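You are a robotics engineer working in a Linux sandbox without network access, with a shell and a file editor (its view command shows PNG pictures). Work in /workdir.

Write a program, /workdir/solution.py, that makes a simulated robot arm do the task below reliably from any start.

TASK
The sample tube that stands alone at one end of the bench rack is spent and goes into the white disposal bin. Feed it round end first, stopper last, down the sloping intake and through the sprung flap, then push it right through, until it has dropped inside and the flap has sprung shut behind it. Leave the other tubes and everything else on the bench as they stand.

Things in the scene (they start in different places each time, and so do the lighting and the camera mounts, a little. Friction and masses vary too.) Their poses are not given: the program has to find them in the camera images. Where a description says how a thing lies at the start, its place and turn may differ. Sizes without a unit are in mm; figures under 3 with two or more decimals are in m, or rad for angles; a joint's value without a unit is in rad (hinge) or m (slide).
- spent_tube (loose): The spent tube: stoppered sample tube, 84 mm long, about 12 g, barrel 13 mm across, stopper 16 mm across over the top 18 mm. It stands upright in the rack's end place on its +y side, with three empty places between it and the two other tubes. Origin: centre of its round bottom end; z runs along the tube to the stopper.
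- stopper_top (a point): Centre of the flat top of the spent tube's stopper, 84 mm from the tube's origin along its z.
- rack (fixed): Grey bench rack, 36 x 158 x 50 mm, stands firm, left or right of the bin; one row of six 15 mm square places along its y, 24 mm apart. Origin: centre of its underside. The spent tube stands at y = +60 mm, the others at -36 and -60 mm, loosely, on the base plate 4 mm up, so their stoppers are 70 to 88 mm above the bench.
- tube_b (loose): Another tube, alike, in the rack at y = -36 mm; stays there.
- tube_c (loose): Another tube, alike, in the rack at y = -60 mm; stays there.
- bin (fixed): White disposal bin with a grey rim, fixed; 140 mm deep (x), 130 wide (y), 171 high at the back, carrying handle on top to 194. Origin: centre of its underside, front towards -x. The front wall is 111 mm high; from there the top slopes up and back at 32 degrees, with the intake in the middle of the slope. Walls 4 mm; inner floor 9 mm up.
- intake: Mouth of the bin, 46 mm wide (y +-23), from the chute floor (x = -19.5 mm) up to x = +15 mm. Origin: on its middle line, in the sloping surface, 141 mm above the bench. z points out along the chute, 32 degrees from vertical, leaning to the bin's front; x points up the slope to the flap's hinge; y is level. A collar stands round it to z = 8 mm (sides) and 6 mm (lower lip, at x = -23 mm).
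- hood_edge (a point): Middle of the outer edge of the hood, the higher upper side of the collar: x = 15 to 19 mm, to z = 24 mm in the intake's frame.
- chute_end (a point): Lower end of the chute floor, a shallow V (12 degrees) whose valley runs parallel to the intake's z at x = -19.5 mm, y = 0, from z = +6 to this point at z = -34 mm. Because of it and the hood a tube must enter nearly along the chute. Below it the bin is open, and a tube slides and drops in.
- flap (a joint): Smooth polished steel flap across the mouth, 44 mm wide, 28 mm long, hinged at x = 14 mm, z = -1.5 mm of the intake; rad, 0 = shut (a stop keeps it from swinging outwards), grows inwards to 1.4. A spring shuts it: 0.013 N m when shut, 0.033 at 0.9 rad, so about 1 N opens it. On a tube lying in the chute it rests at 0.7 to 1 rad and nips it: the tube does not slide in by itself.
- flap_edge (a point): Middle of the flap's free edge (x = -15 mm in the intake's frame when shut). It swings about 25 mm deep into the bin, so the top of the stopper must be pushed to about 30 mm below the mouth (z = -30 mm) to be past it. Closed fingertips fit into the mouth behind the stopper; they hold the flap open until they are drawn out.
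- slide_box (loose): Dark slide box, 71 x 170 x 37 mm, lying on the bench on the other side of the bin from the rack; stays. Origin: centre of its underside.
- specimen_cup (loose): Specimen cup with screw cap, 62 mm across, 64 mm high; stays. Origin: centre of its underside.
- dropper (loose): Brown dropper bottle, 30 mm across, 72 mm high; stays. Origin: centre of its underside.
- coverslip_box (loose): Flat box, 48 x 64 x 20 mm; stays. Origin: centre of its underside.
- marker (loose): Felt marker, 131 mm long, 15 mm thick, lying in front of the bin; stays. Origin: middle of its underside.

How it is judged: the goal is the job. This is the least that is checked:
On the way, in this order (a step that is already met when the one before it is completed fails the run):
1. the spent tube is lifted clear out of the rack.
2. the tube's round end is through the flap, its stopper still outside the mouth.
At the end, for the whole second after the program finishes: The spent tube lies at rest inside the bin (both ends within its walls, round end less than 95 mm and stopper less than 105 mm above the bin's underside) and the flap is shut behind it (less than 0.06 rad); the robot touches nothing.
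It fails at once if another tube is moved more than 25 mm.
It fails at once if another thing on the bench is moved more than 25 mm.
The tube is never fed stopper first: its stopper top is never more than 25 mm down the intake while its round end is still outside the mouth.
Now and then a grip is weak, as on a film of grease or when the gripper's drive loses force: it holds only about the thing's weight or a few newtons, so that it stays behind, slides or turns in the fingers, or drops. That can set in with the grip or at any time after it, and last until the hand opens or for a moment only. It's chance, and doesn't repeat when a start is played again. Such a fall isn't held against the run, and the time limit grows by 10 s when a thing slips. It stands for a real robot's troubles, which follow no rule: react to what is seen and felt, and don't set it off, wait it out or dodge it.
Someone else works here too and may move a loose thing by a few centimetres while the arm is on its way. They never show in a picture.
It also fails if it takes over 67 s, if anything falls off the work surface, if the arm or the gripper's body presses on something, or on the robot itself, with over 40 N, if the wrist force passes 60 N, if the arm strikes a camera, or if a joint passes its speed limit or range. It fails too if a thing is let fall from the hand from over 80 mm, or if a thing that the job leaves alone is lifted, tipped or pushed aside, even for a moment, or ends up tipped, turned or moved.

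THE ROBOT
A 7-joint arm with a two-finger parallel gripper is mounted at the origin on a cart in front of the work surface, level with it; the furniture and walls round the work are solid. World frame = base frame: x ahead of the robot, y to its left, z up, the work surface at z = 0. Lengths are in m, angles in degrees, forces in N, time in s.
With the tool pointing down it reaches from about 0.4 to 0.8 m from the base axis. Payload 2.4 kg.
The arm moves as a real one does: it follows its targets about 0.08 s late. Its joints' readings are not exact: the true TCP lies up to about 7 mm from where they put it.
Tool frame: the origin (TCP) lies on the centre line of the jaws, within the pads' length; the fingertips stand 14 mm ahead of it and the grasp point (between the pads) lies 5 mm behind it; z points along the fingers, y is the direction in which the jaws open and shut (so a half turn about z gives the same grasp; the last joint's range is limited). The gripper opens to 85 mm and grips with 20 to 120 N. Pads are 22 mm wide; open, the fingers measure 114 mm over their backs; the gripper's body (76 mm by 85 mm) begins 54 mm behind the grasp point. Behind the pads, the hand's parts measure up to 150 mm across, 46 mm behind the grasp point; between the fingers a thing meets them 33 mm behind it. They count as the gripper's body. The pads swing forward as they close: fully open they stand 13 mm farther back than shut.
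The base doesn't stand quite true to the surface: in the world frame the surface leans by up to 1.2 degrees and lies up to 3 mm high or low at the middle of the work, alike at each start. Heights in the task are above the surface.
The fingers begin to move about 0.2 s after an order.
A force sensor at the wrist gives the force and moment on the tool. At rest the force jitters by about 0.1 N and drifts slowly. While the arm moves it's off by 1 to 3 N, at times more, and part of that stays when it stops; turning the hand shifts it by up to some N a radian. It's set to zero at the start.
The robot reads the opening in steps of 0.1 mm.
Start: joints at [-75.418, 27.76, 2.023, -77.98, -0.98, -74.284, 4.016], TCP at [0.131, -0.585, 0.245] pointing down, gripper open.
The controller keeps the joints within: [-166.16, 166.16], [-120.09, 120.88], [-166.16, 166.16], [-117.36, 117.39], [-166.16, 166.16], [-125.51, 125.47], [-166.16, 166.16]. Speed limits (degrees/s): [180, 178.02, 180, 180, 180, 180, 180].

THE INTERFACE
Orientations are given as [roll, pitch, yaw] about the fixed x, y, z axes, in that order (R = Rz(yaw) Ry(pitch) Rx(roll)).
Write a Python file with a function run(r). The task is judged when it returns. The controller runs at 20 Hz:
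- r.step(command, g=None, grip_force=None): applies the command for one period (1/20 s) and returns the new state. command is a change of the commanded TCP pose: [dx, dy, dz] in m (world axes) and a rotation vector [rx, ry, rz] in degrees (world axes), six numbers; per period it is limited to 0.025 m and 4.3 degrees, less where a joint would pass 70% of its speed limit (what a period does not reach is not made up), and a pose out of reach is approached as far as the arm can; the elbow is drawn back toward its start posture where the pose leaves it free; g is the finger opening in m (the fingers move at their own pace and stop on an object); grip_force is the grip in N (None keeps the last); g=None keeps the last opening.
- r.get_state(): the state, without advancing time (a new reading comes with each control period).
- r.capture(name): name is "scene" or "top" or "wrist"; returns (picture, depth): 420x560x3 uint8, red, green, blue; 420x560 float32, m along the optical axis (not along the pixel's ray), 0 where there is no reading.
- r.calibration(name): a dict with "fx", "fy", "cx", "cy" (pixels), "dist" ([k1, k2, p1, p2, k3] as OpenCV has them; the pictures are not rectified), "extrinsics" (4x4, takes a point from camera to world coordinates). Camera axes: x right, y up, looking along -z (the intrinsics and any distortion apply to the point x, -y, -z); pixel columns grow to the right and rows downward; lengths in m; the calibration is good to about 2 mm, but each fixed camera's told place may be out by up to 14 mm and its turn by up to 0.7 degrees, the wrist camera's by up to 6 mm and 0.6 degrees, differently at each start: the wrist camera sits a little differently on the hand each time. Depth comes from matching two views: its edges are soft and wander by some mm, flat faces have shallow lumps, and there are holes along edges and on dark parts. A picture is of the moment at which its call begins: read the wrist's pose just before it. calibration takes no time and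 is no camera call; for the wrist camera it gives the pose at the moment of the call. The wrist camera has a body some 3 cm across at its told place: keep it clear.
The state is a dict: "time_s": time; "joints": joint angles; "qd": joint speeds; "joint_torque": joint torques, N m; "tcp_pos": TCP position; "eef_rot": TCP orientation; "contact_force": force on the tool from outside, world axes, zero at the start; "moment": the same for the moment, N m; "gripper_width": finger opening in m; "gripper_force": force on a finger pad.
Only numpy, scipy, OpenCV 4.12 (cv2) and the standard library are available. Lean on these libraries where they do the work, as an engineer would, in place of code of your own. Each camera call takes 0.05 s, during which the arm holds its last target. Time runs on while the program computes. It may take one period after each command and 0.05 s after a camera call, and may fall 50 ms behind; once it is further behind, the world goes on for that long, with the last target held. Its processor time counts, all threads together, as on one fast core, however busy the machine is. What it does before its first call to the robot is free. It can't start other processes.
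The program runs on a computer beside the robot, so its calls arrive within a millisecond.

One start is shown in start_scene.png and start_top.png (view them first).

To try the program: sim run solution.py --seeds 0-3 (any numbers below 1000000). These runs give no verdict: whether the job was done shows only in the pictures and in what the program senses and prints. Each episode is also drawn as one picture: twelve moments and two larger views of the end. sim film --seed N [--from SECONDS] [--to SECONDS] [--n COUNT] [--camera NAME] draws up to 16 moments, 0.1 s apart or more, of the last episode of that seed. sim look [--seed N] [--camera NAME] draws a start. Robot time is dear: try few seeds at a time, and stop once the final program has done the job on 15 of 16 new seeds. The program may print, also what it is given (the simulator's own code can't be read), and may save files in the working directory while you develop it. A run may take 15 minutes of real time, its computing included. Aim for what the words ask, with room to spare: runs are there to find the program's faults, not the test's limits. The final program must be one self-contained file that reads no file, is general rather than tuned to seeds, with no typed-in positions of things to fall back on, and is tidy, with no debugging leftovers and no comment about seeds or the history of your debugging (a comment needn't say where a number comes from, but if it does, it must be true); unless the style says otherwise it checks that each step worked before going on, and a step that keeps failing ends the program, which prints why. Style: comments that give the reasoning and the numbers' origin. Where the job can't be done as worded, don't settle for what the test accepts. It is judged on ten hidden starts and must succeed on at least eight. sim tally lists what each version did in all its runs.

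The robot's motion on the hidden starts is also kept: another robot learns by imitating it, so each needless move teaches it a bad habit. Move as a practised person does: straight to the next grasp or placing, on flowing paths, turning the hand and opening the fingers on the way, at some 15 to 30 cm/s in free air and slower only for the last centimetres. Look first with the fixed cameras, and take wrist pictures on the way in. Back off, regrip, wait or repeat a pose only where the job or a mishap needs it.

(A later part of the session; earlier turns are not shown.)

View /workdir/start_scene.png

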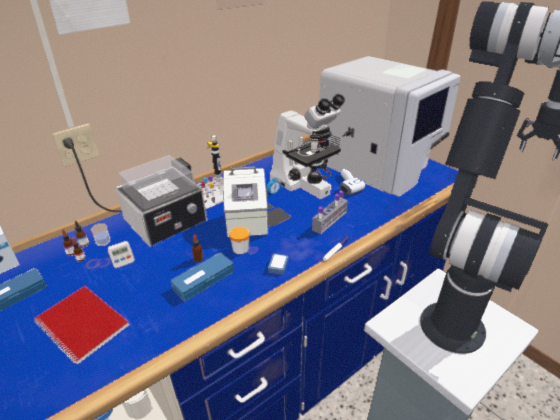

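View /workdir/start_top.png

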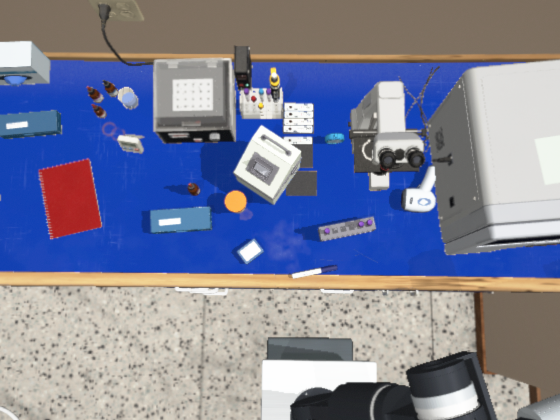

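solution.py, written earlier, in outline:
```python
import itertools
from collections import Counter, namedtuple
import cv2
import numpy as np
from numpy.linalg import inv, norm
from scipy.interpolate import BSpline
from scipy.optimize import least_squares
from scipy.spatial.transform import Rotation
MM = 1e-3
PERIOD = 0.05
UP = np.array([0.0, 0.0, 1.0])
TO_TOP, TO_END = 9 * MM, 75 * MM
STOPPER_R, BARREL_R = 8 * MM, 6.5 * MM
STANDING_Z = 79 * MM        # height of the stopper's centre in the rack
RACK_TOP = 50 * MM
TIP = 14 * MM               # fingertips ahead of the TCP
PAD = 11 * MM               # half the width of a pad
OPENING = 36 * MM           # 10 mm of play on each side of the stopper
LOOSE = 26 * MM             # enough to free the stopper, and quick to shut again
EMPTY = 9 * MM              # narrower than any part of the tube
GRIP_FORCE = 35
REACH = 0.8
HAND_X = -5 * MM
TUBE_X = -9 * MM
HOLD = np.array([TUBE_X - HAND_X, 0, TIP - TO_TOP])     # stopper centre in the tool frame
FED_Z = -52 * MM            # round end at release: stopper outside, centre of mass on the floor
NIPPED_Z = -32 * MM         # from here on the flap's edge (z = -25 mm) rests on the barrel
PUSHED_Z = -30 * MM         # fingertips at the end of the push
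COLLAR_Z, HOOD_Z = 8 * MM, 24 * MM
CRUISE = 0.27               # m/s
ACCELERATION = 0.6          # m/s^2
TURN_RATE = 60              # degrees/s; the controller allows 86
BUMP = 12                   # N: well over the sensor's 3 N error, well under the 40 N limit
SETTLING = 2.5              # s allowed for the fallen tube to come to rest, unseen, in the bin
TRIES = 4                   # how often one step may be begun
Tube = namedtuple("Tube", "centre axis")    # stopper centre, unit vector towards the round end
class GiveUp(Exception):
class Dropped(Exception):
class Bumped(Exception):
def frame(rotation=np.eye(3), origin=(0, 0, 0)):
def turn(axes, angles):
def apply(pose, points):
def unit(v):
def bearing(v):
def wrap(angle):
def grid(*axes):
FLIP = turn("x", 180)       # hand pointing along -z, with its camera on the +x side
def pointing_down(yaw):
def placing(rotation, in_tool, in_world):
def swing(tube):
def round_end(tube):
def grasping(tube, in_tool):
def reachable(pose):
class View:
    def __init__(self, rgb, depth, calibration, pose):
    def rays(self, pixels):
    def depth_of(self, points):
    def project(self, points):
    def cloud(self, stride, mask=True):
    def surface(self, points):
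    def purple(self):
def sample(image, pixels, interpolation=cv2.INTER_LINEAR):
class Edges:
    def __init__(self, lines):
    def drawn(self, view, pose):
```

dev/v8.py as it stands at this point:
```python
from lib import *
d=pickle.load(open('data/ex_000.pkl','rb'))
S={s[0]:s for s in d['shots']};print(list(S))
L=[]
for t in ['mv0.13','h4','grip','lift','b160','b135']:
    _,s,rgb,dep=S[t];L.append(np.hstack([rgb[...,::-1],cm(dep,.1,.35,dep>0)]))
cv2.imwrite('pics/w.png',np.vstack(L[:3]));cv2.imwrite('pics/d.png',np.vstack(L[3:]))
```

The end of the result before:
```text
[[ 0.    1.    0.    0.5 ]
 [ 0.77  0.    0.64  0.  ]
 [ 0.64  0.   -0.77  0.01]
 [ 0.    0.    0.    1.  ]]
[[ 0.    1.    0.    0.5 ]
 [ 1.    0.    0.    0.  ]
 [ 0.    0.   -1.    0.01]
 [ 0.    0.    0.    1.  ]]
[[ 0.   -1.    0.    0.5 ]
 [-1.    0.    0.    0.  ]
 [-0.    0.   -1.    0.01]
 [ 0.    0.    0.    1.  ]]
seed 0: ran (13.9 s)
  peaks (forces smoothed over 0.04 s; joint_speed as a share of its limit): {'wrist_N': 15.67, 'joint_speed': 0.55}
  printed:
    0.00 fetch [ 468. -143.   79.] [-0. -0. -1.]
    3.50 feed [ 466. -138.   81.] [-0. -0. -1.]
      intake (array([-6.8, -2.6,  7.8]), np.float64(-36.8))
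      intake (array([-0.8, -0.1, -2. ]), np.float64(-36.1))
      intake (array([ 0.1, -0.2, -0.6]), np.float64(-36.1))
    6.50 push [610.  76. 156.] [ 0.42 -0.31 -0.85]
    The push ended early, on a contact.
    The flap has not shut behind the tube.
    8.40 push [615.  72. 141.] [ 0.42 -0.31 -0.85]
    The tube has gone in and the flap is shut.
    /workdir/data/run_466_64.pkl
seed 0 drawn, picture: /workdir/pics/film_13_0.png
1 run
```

```bash
cd /workdir; cat > dev/show.py <<'E'
import sys;sys.path.insert(0,'/workdir')
from solution import *
import pickle
np.set_printoptions(precision=1,suppress=True,linewidth=190)
d=pickle.load(open(sys.argv[1],'rb'));t0,t1=map(float,sys.argv[2:4]);I=d['intake'];k=int(sys.argv[4]) if len(sys.argv)>4 else 1
tcp=lambda s:frame(turn('xyz',s['eef_rot']),s['tcp_pos']);last=None
for s,c,g,T,_ in d['log'][::k]:
    v=0 if last is None else norm(s['tcp_pos']-last['tcp_pos'])/(s['time_s']-last['time_s']);last=s
    if t0<=s['time_s']<=t1 and T is not None: print('%.2f'%s['time_s'],s['tcp_pos']*1e3,'tipI',apply(inv(I)@tcp(s),(0,0,TIP))*1e3,'F_I',s['contact_force']@I[:3,:3],'v%.0f w%.1f g%s f%.0f'%(v*100,s['gripper_width']*1e3,g,s['gripper_force']))
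L=[]
for n,s,(rgb,dep),cal in d['shots']:
    if n=='wrist' and t0<=s['time_s']<=t1:
        im=rgb[...,::-1].copy();cv2.putText(im,'%.2f'%s['time_s'],(5,20),0,.7,(0,255,255),2);L.append(im)
L=L[:12]
while len(L)%3: L.append(L[0]*0)
if L: cv2.imwrite('pics/w.png',np.vstack([np.hstack(L[i:i+3]) for i in range(0,len(L),3)]))
E
python3 dev/show.py data/run_466_64.pkl 5.0 12
```

View /workdir/pics/w.png

```text
5.00 [542.1  38.9 252.8] tipI [ 12.9 -70.  108.3] F_I [ 0.2 -1.5 -1.2] v29 w14.4 g0.0 f34
5.10 [548.5  64.6 254.4] tipI [  5.9 -45.3 114.7] F_I [-1.8 -2.  -0.6] v27 w14.4 g0.0 f34
5.15 [551.7  74.7 254.8] tipI [  3.4 -35.2 116.9] F_I [-2.3 -3.2 -0.3] v21 w14.4 g0.0 f34
5.20 [556.9  86.8 254.6] tipI [  1.  -22.3 118.2] F_I [-1.1 -1.7 -0.2] v26 w14.4 g0.0 f34
5.25 [563.9  98.3 252. ] tipI [ -1.2  -8.8 116.6] F_I [-0.4 -0.2  2.4] v27 w14.4 g0.0 f34
5.35 [574.5 104.9 236.7] tipI [ -5.3   2.6 101.1] F_I [-1.3  0.3  0.3] v20 w14.4 g0.0 f34
5.40 [577.5 102.1 229.8] tipI [-5.3  2.1 93.1] F_I [-2.2 -0.4 -0.8] v16 w14.4 g0.0 f34
5.45 [580.8  98.5 223.6] tipI [-4.6  1.1 85.3] F_I [-0.9 -0.7 -0.7] v16 w14.4 g0.0 f34
5.50 [583.1  95.2 218.5] tipI [-4.  -0.3 78.9] F_I [-1.  -1.5 -0.8] v13 w14.4 g0.0 f34
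5.55 [585.   92.8 214.2] tipI [-3.7 -1.1 73.8] F_I [-0.6 -0.7  0.1] v10 w14.4 g0.0 f34
5.60 [586.7  91.2 210.2] tipI [-3.8 -1.4 69.1] F_I [-0.8 -0.8 -0.1] v9 w14.4 g0.0 f34
5.65 [588.4  89.8 206.1] tipI [-4.2 -1.6 64.5] F_I [-1.1 -1.   1.3] v9 w14.4 g0.0 f34
5.70 [590.2  88.6 202. ] tipI [-4.5 -1.5 59.9] F_I [-0.9 -1.   1.5] v9 w14.4 g0.0 f34
5.75 [592.2  87.6 198.1] tipI [-4.6 -1.1 55.4] F_I [-1.1 -0.9  1.3] v9 w14.4 g0.0 f34
5.80 [594.3  86.5 194.2] tipI [-4.7 -0.8 50.8] F_I [-1.4 -0.6  1.1] v9 w14.4 g0.0 f34
5.85 [596.2  85.2 190.2] tipI [-4.8 -0.6 46.2] F_I [-1.7 -0.8  0.7] v9 w14.4 g0.0 f34
5.90 [598.2  83.9 186.2] tipI [-4.9 -0.5 41.6] F_I [-1.3 -1.3  0.8] v9 w14.4 g0.0 f34
5.95 [600.1  82.6 182.2] tipI [-5.  -0.5 37. ] F_I [-1.5 -0.4 -0.1] v9 w14.4 g0.0 f34
6.00 [602.   81.2 178.3] tipI [-5.1 -0.5 32.4] F_I [-1.8 -0.1  0.2] v9 w14.4 g0.0 f34
6.05 [603.9  79.8 174.4] tipI [-5.1 -0.5 27.9] F_I [-2.1 -0.7 -0. ] v9 w14.4 g0.0 f34
6.10 [605.9  78.4 170.6] tipI [-5.  -0.4 23.3] F_I [-2.2 -0.4  0.4] v9 w14.4 g0.0 f34
6.20 [608.8  75.5 163.9] tipI [-5.1 -1.1 15.5] F_I [-2.  -1.1 -0.6] v8 w14.4 g0.0 f34
6.25 [609.3  75.2 162.5] tipI [-5.3 -1.1 14. ] F_I [-2.6 -1.3 -0.5] v3 w14.4 g0.0 f34
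6.30 [609.9  75.1 162.2] tipI [-5.  -0.8 13.5] F_I [-2.8 -1.1 -1.1] v1 w14.4 g0.026000000000000002 f34
6.35 [610.1  75.3 162.4] tipI [-4.8 -0.5 13.7] F_I [-2.8 -0.8 -0.8] v1 w14.4 g0.026000000000000002 f34
6.40 [610.2  75.5 162.9] tipI [-4.6 -0.3 14. ] F_I [-2.9 -0.9 -0.9] v1 w14.4 g0.026000000000000002 f34
6.45 [610.3  75.6 163.3] tipI [-4.4 -0.1 14.4] F_I [-2.8 -0.8 -0.8] v1 w14.4 g0.026000000000000002 f34
6.50 [610.5  75.7 163.7] tipI [-4.1  0.1 14.6] F_I [-1.  -0.9 -0.2] v1 w20.3 g0.026000000000000002 f0
6.55 [610.7  75.6 164. ] tipI [-3.7  0.1 14.8] F_I [-0.8 -0.9 -0.4] v1 w25.7 g0.026000000000000002 f0
6.60 [610.4  75.6 164.2] tipI [-3.8 -0.  15.1] F_I [-0.7 -1.1 -0.5] v1 w26.0 g0.026000000000000002 f0
6.65 [609.7  76.2 164.6] tipI [-4.4  0.  16. ] F_I [-0.7 -0.5 -1.2] v2 w26.0 g0.026000000000000002 f0
6.70 [608.   77.  166.3] tipI [-5.2 -0.4 18.3] F_I [-0.3 -0.4 -1.3] v5 w26.0 g0.026000000000000002 f0
6.75 [605.7  78.2 169.7] tipI [-5.5 -0.7 22.6] F_I [-0.8 -1.  -0.9] v9 w26.0 g0.026000000000000002 f0
6.80 [603.6  80.1 174.5] tipI [-5.4 -0.5 28.2] F_I [-1.1 -1.1 -0.7] v11 w26.0 g0.026000000000000002 f0
6.90 [601.3  83.5 183.1] tipI [-4.1  1.  37.5] F_I [-0.3 -0.8  1. ] v10 w26.0 g0.0 f0
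6.95 [600.8  84.1 184.5] tipI [-4.1  1.2 39.1] F_I [-0.8 -0.7  0.4] v3 w26.0 g0.0 f0
7.00 [600.4  84.  184.7] tipI [-4.2  0.9 39.4] F_I [-1.2 -0.7 -0.3] v1 w26.0 g0.0 f0
7.05 [600.1  83.4 184.7] tipI [-4.1  0.2 39.4] F_I [-0.7 -0.9 -0.3] v1 w26.0 g0.0 f0
7.10 [599.9  82.7 184.4] tipI [-4.1 -0.5 39. ] F_I [-0.8 -0.6 -0.3] v2 w20.1 g0.0 f0
7.15 [599.7  82.3 184.1] tipI [-4.2 -0.9 38.6] F_I [-0.8 -0.7 -0.3] v1 w12.7 g0.0 f0
7.20 [599.8  82.3 183.7] tipI [-4.3 -0.9 38.3] F_I [-1.  -0.7 -0.2] v1 w5.2 g0.0 f0
7.25 [600.1  82.4 183.2] tipI [-4.4 -0.6 37.7] F_I [-1.1 -0.7 -0.2] v1 w0.3 g0.0 f0
7.30 [601.   82.3 181.9] tipI [-4.3 -0.2 36.3] F_I [-0.8 -0.8  0.2] v3 w0.0 g0.0 f0
7.35 [602.4  81.6 179.4] tipI [-4.4  0.1 33.3] F_I [-0.3 -0.4  0.5] v6 w0.0 g0.0 f0
7.40 [604.   80.4 175.6] tipI [-4.7  0.  29. ] F_I [-0.5 -0.8  1.2] v9 w0.0 g0.0 f0
7.45 [605.8  78.6 171.3] tipI [-4.9 -0.3 24.1] F_I [-0.9 -0.6  0.6] v10 w0.0 g0.0 f0
7.50 [608.2  77.3 168.2] tipI [-4.2  0.  20. ] F_I [ 6.8 -0.7 13.1] v8 w0.0 g0.0 f4
7.55 [609.9  75.9 164.6] tipI [-4.1 -0.1 15.8] F_I [ 0.3  0.8 -0.2] v8 w0.0 g0.0 f0
7.60 [608.6  75.  164.5] tipI [-4.6 -1.7 15.9] F_I [-0.7 -0.9 -0.6] v3 w0.0 g0.0 f0
7.65 [607.9  75.9 166.7] tipI [-4.4 -1.4 18.4] F_I [-1.  -1.3 -0. ] v5 w0.0 g0.0 f0
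7.70 [608.   77.1 169. ] tipI [-3.7 -0.3 20.7] F_I [-1.  -0.5 -0.1] v5 w0.0 g0.0 f0
7.75 [608.2  77.8 170.5] tipI [-3.1  0.4 22.1] F_I [-0.9 -0.6 -0.1] v3 w0.0 g0.0 f0
7.80 [608.   78.  171.4] tipI [-2.9  0.5 23. ] F_I [-0.8 -0.3 -0.6] v2 w0.0 g0.0 f0
7.85 [607.   78.2 172.6] tipI [-3.1  0.  24.5] F_I [-0.6 -0.6 -1. ] v3 w0.0 g0.0 f0
7.90 [605.3  78.8 174.8] tipI [-3.4 -0.5 27.2] F_I [-1.  -0.5 -0.8] v6 w0.0 g0.0 f0
7.95 [603.1  80.2 178.4] tipI [-3.7 -0.7 31.7] F_I [-1.  -0.9 -0.7] v9 w0.0 g0.0 f0
8.00 [600.6  82.2 183.4] tipI [-3.8 -0.6 37.7] F_I [-1.1 -1.2 -0.6] v12 w0.0 g0.0 f0
8.05 [598.1  84.5 189.1] tipI [-3.8 -0.1 44.2] F_I [-1.4 -0.6 -0.7] v13 w0.0 g0.0 f0
8.10 [595.5  86.8 194.7] tipI [-3.7  0.2 50.9] F_I [-0.6 -0.6 -0. ] v13 w0.0 g0.0 f0
8.15 [592.9  88.9 200.1] tipI [-3.7  0.4 57.2] F_I [-1.1 -1.4 -0.1] v13 w0.0 g0.0 f0
8.20 [590.5  90.9 205. ] tipI [-3.8  0.6 63. ] F_I [-1.2 -0.8  0.5] v12 w0.0 g0.0 f0
8.25 [588.6  92.5 208.9] tipI [-3.9  0.8 67.6] F_I [-0.6 -0.9  0.1] v9 w0.0 g0.0 f0
8.30 [587.4  93.6 211.5] tipI [-3.9  1.  70.7] F_I [-0.6 -0.7  0.2] v6 w0.0 g0.0 f0
8.35 [586.8  94.  212.5] tipI [-4.  1. 72.] F_I [-0.6 -1.1  0.4] v3 w0.0 g0.0 f0
8.40 [586.5  93.9 212.6] tipI [-4.1  0.7 72.1] F_I [-0.6 -0.8 -0. ] v1 w0.0 g0.0 f0
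8.50 [586.1  92.8 212. ] tipI [-4.1 -0.4 71.4] F_I [-0.7 -0.6 -0.3] v1 w0.0 g0.0 f0
8.55 [586.2  92.4 211.2] tipI [-4.3 -0.7 70.6] F_I [-0.9 -0.9 -0.1] v2 w0.0 g0.0 f0
8.60 [587.1  92.2 209.8] tipI [-4.3 -0.4 68.9] F_I [-0.7 -0.9 -0.1] v3 w0.0 g0.0 f0
8.65 [588.6  91.6 207.1] tipI [-4.4 -0.  65.9] F_I [-0.4 -1.6 -0.4] v6 w0.0 g0.0 f0
8.70 [590.4  90.8 203. ] tipI [-4.9  0.5 61.3] F_I [-0.7 -1.2  0.4] v9 w0.0 g0.0 f0
8.75 [593.1  89.4 197.6] tipI [-5.2  0.9 55.2] F_I [-0.4 -0.1  0.4] v12 w0.0 g0.0 f0
8.80 [596.2  87.1 191. ] tipI [-5.3  0.9 47.5] F_I [-0.7 -0.2 -0.5] v15 w0.0 g0.0 f0
8.85 [599.1  84.4 183.9] tipI [-5.8  0.4 39.4] F_I [-1.8 -0.9 -0.9] v16 w0.0 g0.0 f0
8.90 [601.6  81.9 177.6] tipI [-6.1 -0.2 32.2] F_I [-0.8 -1.2 -1. ] v15 w0.0 g0.0 f0
9.00 [604.8  78.2 169.6] tipI [-6.2 -1.3 22.9] F_I [-0.7 -1.4 -0.8] v9 w0.0 g0.0 f0
9.05 [605.7  77.9 168.6] tipI [-6.  -1.  21.6] F_I [-1.3 -1.  -0.6] v3 w0.0 g0.0 f0
9.10 [606.6  77.5 168.8] tipI [-5.  -0.8 21.2] F_I [-1.  -0.9 -0.4] v2 w0.0 g0.0 f0
9.15 [607.5  77.  169.3] tipI [-3.9 -0.6 21.2] F_I [-0.5 -0.7  0.1] v2 w0.0 g0.0 f0
9.20 [608.5  76.8 168.9] tipI [-3.3 -0.2 20.3] F_I [-0.6 -1.   0.2] v2 w0.0 g0.0 f0
9.25 [609.9  76.1 166.9] tipI [-3.   0.2 17.8] F_I [-0.4 -0.8  0.4] v5 w0.0 g0.0 f0
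9.30 [611.5  75.4 163.3] tipI [-3.5  0.5 13.8] F_I [-0.5 -1.   0.4] v8 w0.0 g0.0 f0
9.35 [613.1  74.4 158.9] tipI [-4.2  0.6  9.1] F_I [ 0.  -0.6  0.3] v10 w0.0 g0.0 f0
9.40 [614.8  73.2 154.4] tipI [-4.8  0.6  4.2] F_I [ 0.  -1.1  1.2] v10 w0.0 g0.0 f0
9.45 [616.6  71.8 150. ] tipI [-5.1  0.5 -0.7] F_I [ 0.  -0.6  0.8] v10 w0.0 g0.0 f0
9.50 [618.4  70.3 145.9] tipI [-5.3  0.4 -5.5] F_I [-1.5 -0.8  1.1] v9 w0.0 g0.0 f1
9.55 [620.2  69.  141.9] tipI [ -5.5   0.4 -10.1] F_I [-0.8 -0.5  0.1] v9 w0.0 g0.0 f0
9.60 [622.1  67.5 138. ] tipI [ -5.5   0.3 -14.6] F_I [-0.  -0.5  0.3] v9 w0.0 g0.0 f0
9.65 [623.6  66.2 134.6] tipI [ -5.6   0.1 -18.6] F_I [-1.8 -0.7  1.3] v8 w-0.0 g0.0 f1
9.70 [624.7  65.2 132.1] tipI [ -5.7  -0.1 -21.5] F_I [-2.5 -0.5  1. ] v6 w-0.0 g0.0 f1
9.75 [625.6  64.2 130.7] tipI [ -5.3  -0.3 -23.4] F_I [-2.3 -0.8  1.1] v4 w-0.0 g0.0 f1
9.80 [626.4  63.4 129.7] tipI [ -4.8  -0.5 -24.8] F_I [-2.4 -0.5  1.2] v3 w-0.0 g0.0 f1
9.85 [627.2  62.6 128.9] tipI [ -4.3  -0.7 -26. ] F_I [-2.2 -0.6  1.4] v3 w-0.0 g0.0 f1
9.90 [627.9  62.1 128. ] tipI [ -4.   -0.7 -27.3] F_I [-2.6 -0.8  1.2] v3 w-0.0 g0.0 f1
9.95 [628.4  61.6 126.9] tipI [ -4.   -0.8 -28.6] F_I [-2.4 -0.7  0.8] v3 w-0.0 g0.0 f1
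10.00 [628.7  61.3 126.1] tipI [ -4.1  -0.8 -29.5] F_I [-2.4 -0.7  0.6] v2 w-0.0 g0.0 f1
10.05 [628.7  61.3 125.8] tipI [ -4.3  -0.8 -29.7] F_I [-2.5 -0.9  0.7] v1 w-0.0 g0.0 f1
10.10 [628.6  61.4 125.8] tipI [ -4.4  -0.8 -29.6] F_I [-2.5 -1.  -0.4] v0 w0.0 g0.0 f1
10.15 [628.3  61.8 126. ] tipI [ -4.7  -0.7 -29.3] F_I [-2.6 -1.  -0.6] v1 w0.0 g0.0 f1
10.20 [627.6  62.5 126.6] tipI [ -5.2  -0.5 -28.2] F_I [-3.  -0.7 -1.3] v2 w0.0 g0.0 f1
10.25 [626.3  63.6 128.9] tipI [ -5.4  -0.4 -25.4] F_I [-3.5 -1.1 -1. ] v6 w0.0 g0.0 f1
10.30 [624.7  65.2 133.1] tipI [ -5.1  -0.  -20.7] F_I [-2.8 -1.1 -1. ] v10 w0.0 g0.0 f1
10.35 [622.7  67.4 138.6] tipI [ -4.7   0.6 -14.4] F_I [-2.9 -1.2 -0.9] v13 w0.0 g0.0 f1
10.40 [620.4  69.6 144.6] tipI [-4.2  1.  -7.7] F_I [-1.8 -0.6  0.4] v14 w0.0 g0.0 f0
10.45 [618.   71.5 150.7] tipI [-3.6  1.1 -0.9] F_I [-1.3 -0.4 -0.4] v13 w0.0 g0.0 f0
10.50 [615.3  73.2 156.3] tipI [-3.4  0.9  5.5] F_I [-0.2 -0.9 -0.2] v13 w0.0 g0.0 f0
10.55 [612.2  75.  161.8] tipI [-3.6  0.5 12.2] F_I [-0.3 -0.7 -0.7] v13 w0.0 g0.0 f0
10.60 [608.5  77.  168.1] tipI [-3.8 -0.  19.7] F_I [-0.5 -0.8 -1.3] v15 w0.0 g0.0 f0
10.65 [604.3  79.4 175.8] tipI [-3.9 -0.6 28.7] F_I [-0.2 -1.  -0.7] v18 w0.0 g0.0 f0
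10.70 [600.2  82.1 184.4] tipI [-3.5 -0.8 38.6] F_I [ 0.5 -0.7  0.1] v20 w0.0 g0.0 f0
10.75 [596.3  84.6 192.5] tipI [-3.2 -1.  48. ] F_I [-0.1 -1.4  0.6] v19 w0.0 g0.0 f0
10.80 [592.8  86.8 199.3] tipI [-3.2 -1.3 55.9] F_I [-0.6 -1.8  0.4] v16 w0.0 g0.0 f0
10.85 [590.   88.7 204.5] tipI [-3.3 -1.5 62.1] F_I [-0.9 -1.5 -0.1] v12 w0.0 g0.0 f0
10.90 [588.1  90.4 208.3] tipI [-3.5 -1.2 66.7] F_I [-0.4 -0.8 -0.1] v9 w0.0 g0.0 f0
10.95 [586.9  91.9 210.6] tipI [-3.9 -0.7 69.6] F_I [-0.5 -0.7 -0.1] v6 w0.0 g0.0 f0
11.00 [586.4  92.9 211.5] tipI [-4.3 -0.2 70.9] F_I [-0.7 -0.7 -0.2] v3 w0.0 g0.0 f0
11.05 [586.2  93.5 211.5] tipI [-4.7  0.2 71.2] F_I [-0.7 -0.6 -0.4] v1 w0.0 g0.0 f0
11.15 [586.1  94.  211. ] tipI [-5.3  0.5 71. ] F_I [-1.  -0.9 -0.5] v1 w0.0 g0.0 f0
11.20 [586.1  94.  210.8] tipI [-5.5  0.5 70.8] F_I [-1.1 -0.7 -0.4] v1 w0.0 g0.0 f0
11.25 [586.1  93.9 210.6] tipI [-5.5  0.4 70.6] F_I [-0.9 -0.8 -0.4] v0 w0.0 g0.0 f0
11.30 [586.1  93.6 210.6] tipI [-5.3  0.2 70.5] F_I [-0.9 -1.  -0.4] v1 w0.0 g0.0 f0
11.35 [586.1  93.3 210.7] tipI [-5.1 -0.  70.5] F_I [-1.  -0.9 -0.4] v1 w0.0 g0.0 f0
11.40 [586.1  93.2 210.7] tipI [-5.  -0.2 70.5] F_I [-0.9 -0.9 -0.3] v0 w0.0 g0.0 f0
11.45 [586.1  93.1 210.8] tipI [-5.  -0.3 70.5] F_I [-1.  -0.8 -0.4] v0 w0.0 g0.0 f0
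11.50 [586.1  93.  210.8] tipI [-5.  -0.3 70.5] F_I [-1.  -0.8 -0.5] v0 w0.0 g0.0 f0
11.55 [586.   93.  210.8] tipI [-5.  -0.3 70.5] F_I [-0.9 -0.7 -0.3] v0 w0.0 g0.0 f0
11.60 [586.   93.  210.8] tipI [-5.  -0.3 70.5] F_I [-1.  -0.9 -0.3] v0 w0.0 g0.0 f0
11.65 [586.1  93.1 210.8] tipI [-4.9 -0.2 70.5] F_I [-0.9 -0.7 -0.3] v0 w0.0 g0.0 f0
11.70 [586.2  93.2 210.9] tipI [-4.9 -0.1 70.6] F_I [-0.9 -0.8 -0.5] v0 w0.0 g0.0 f0
11.75 [586.2  93.2 210.9] tipI [-4.9 -0.1 70.6] F_I [-0.8 -0.8 -0.4] v0 w0.0 g0.0 f0
11.80 [586.2  93.2 210.9] tipI [-4.9 -0.1 70.6] F_I [-0.8 -0.7 -0.4] v0 w0.0 g0.0 f0
11.85 [586.2  93.3 210.9] tipI [-4.9 -0.  70.6] F_I [-0.9 -0.8 -0.3] v0 w0.0 g0.0 f0
11.90 [586.2  93.3 210.9] tipI [-4.9 -0.  70.6] F_I [-0.8 -0.7 -0.5] v0 w0.0 g0.0 f0
11.95 [586.3  93.3 210.9] tipI [-4.9  0.  70.6] F_I [-0.9 -0.7 -0.6] v0 w0.0 g0.0 f0
12.00 [586.3  93.3 210.9] tipI [-4.9  0.  70.6] F_I [-0.8 -0.7 -0.4] v0 w0.0 g0.0 f0
```

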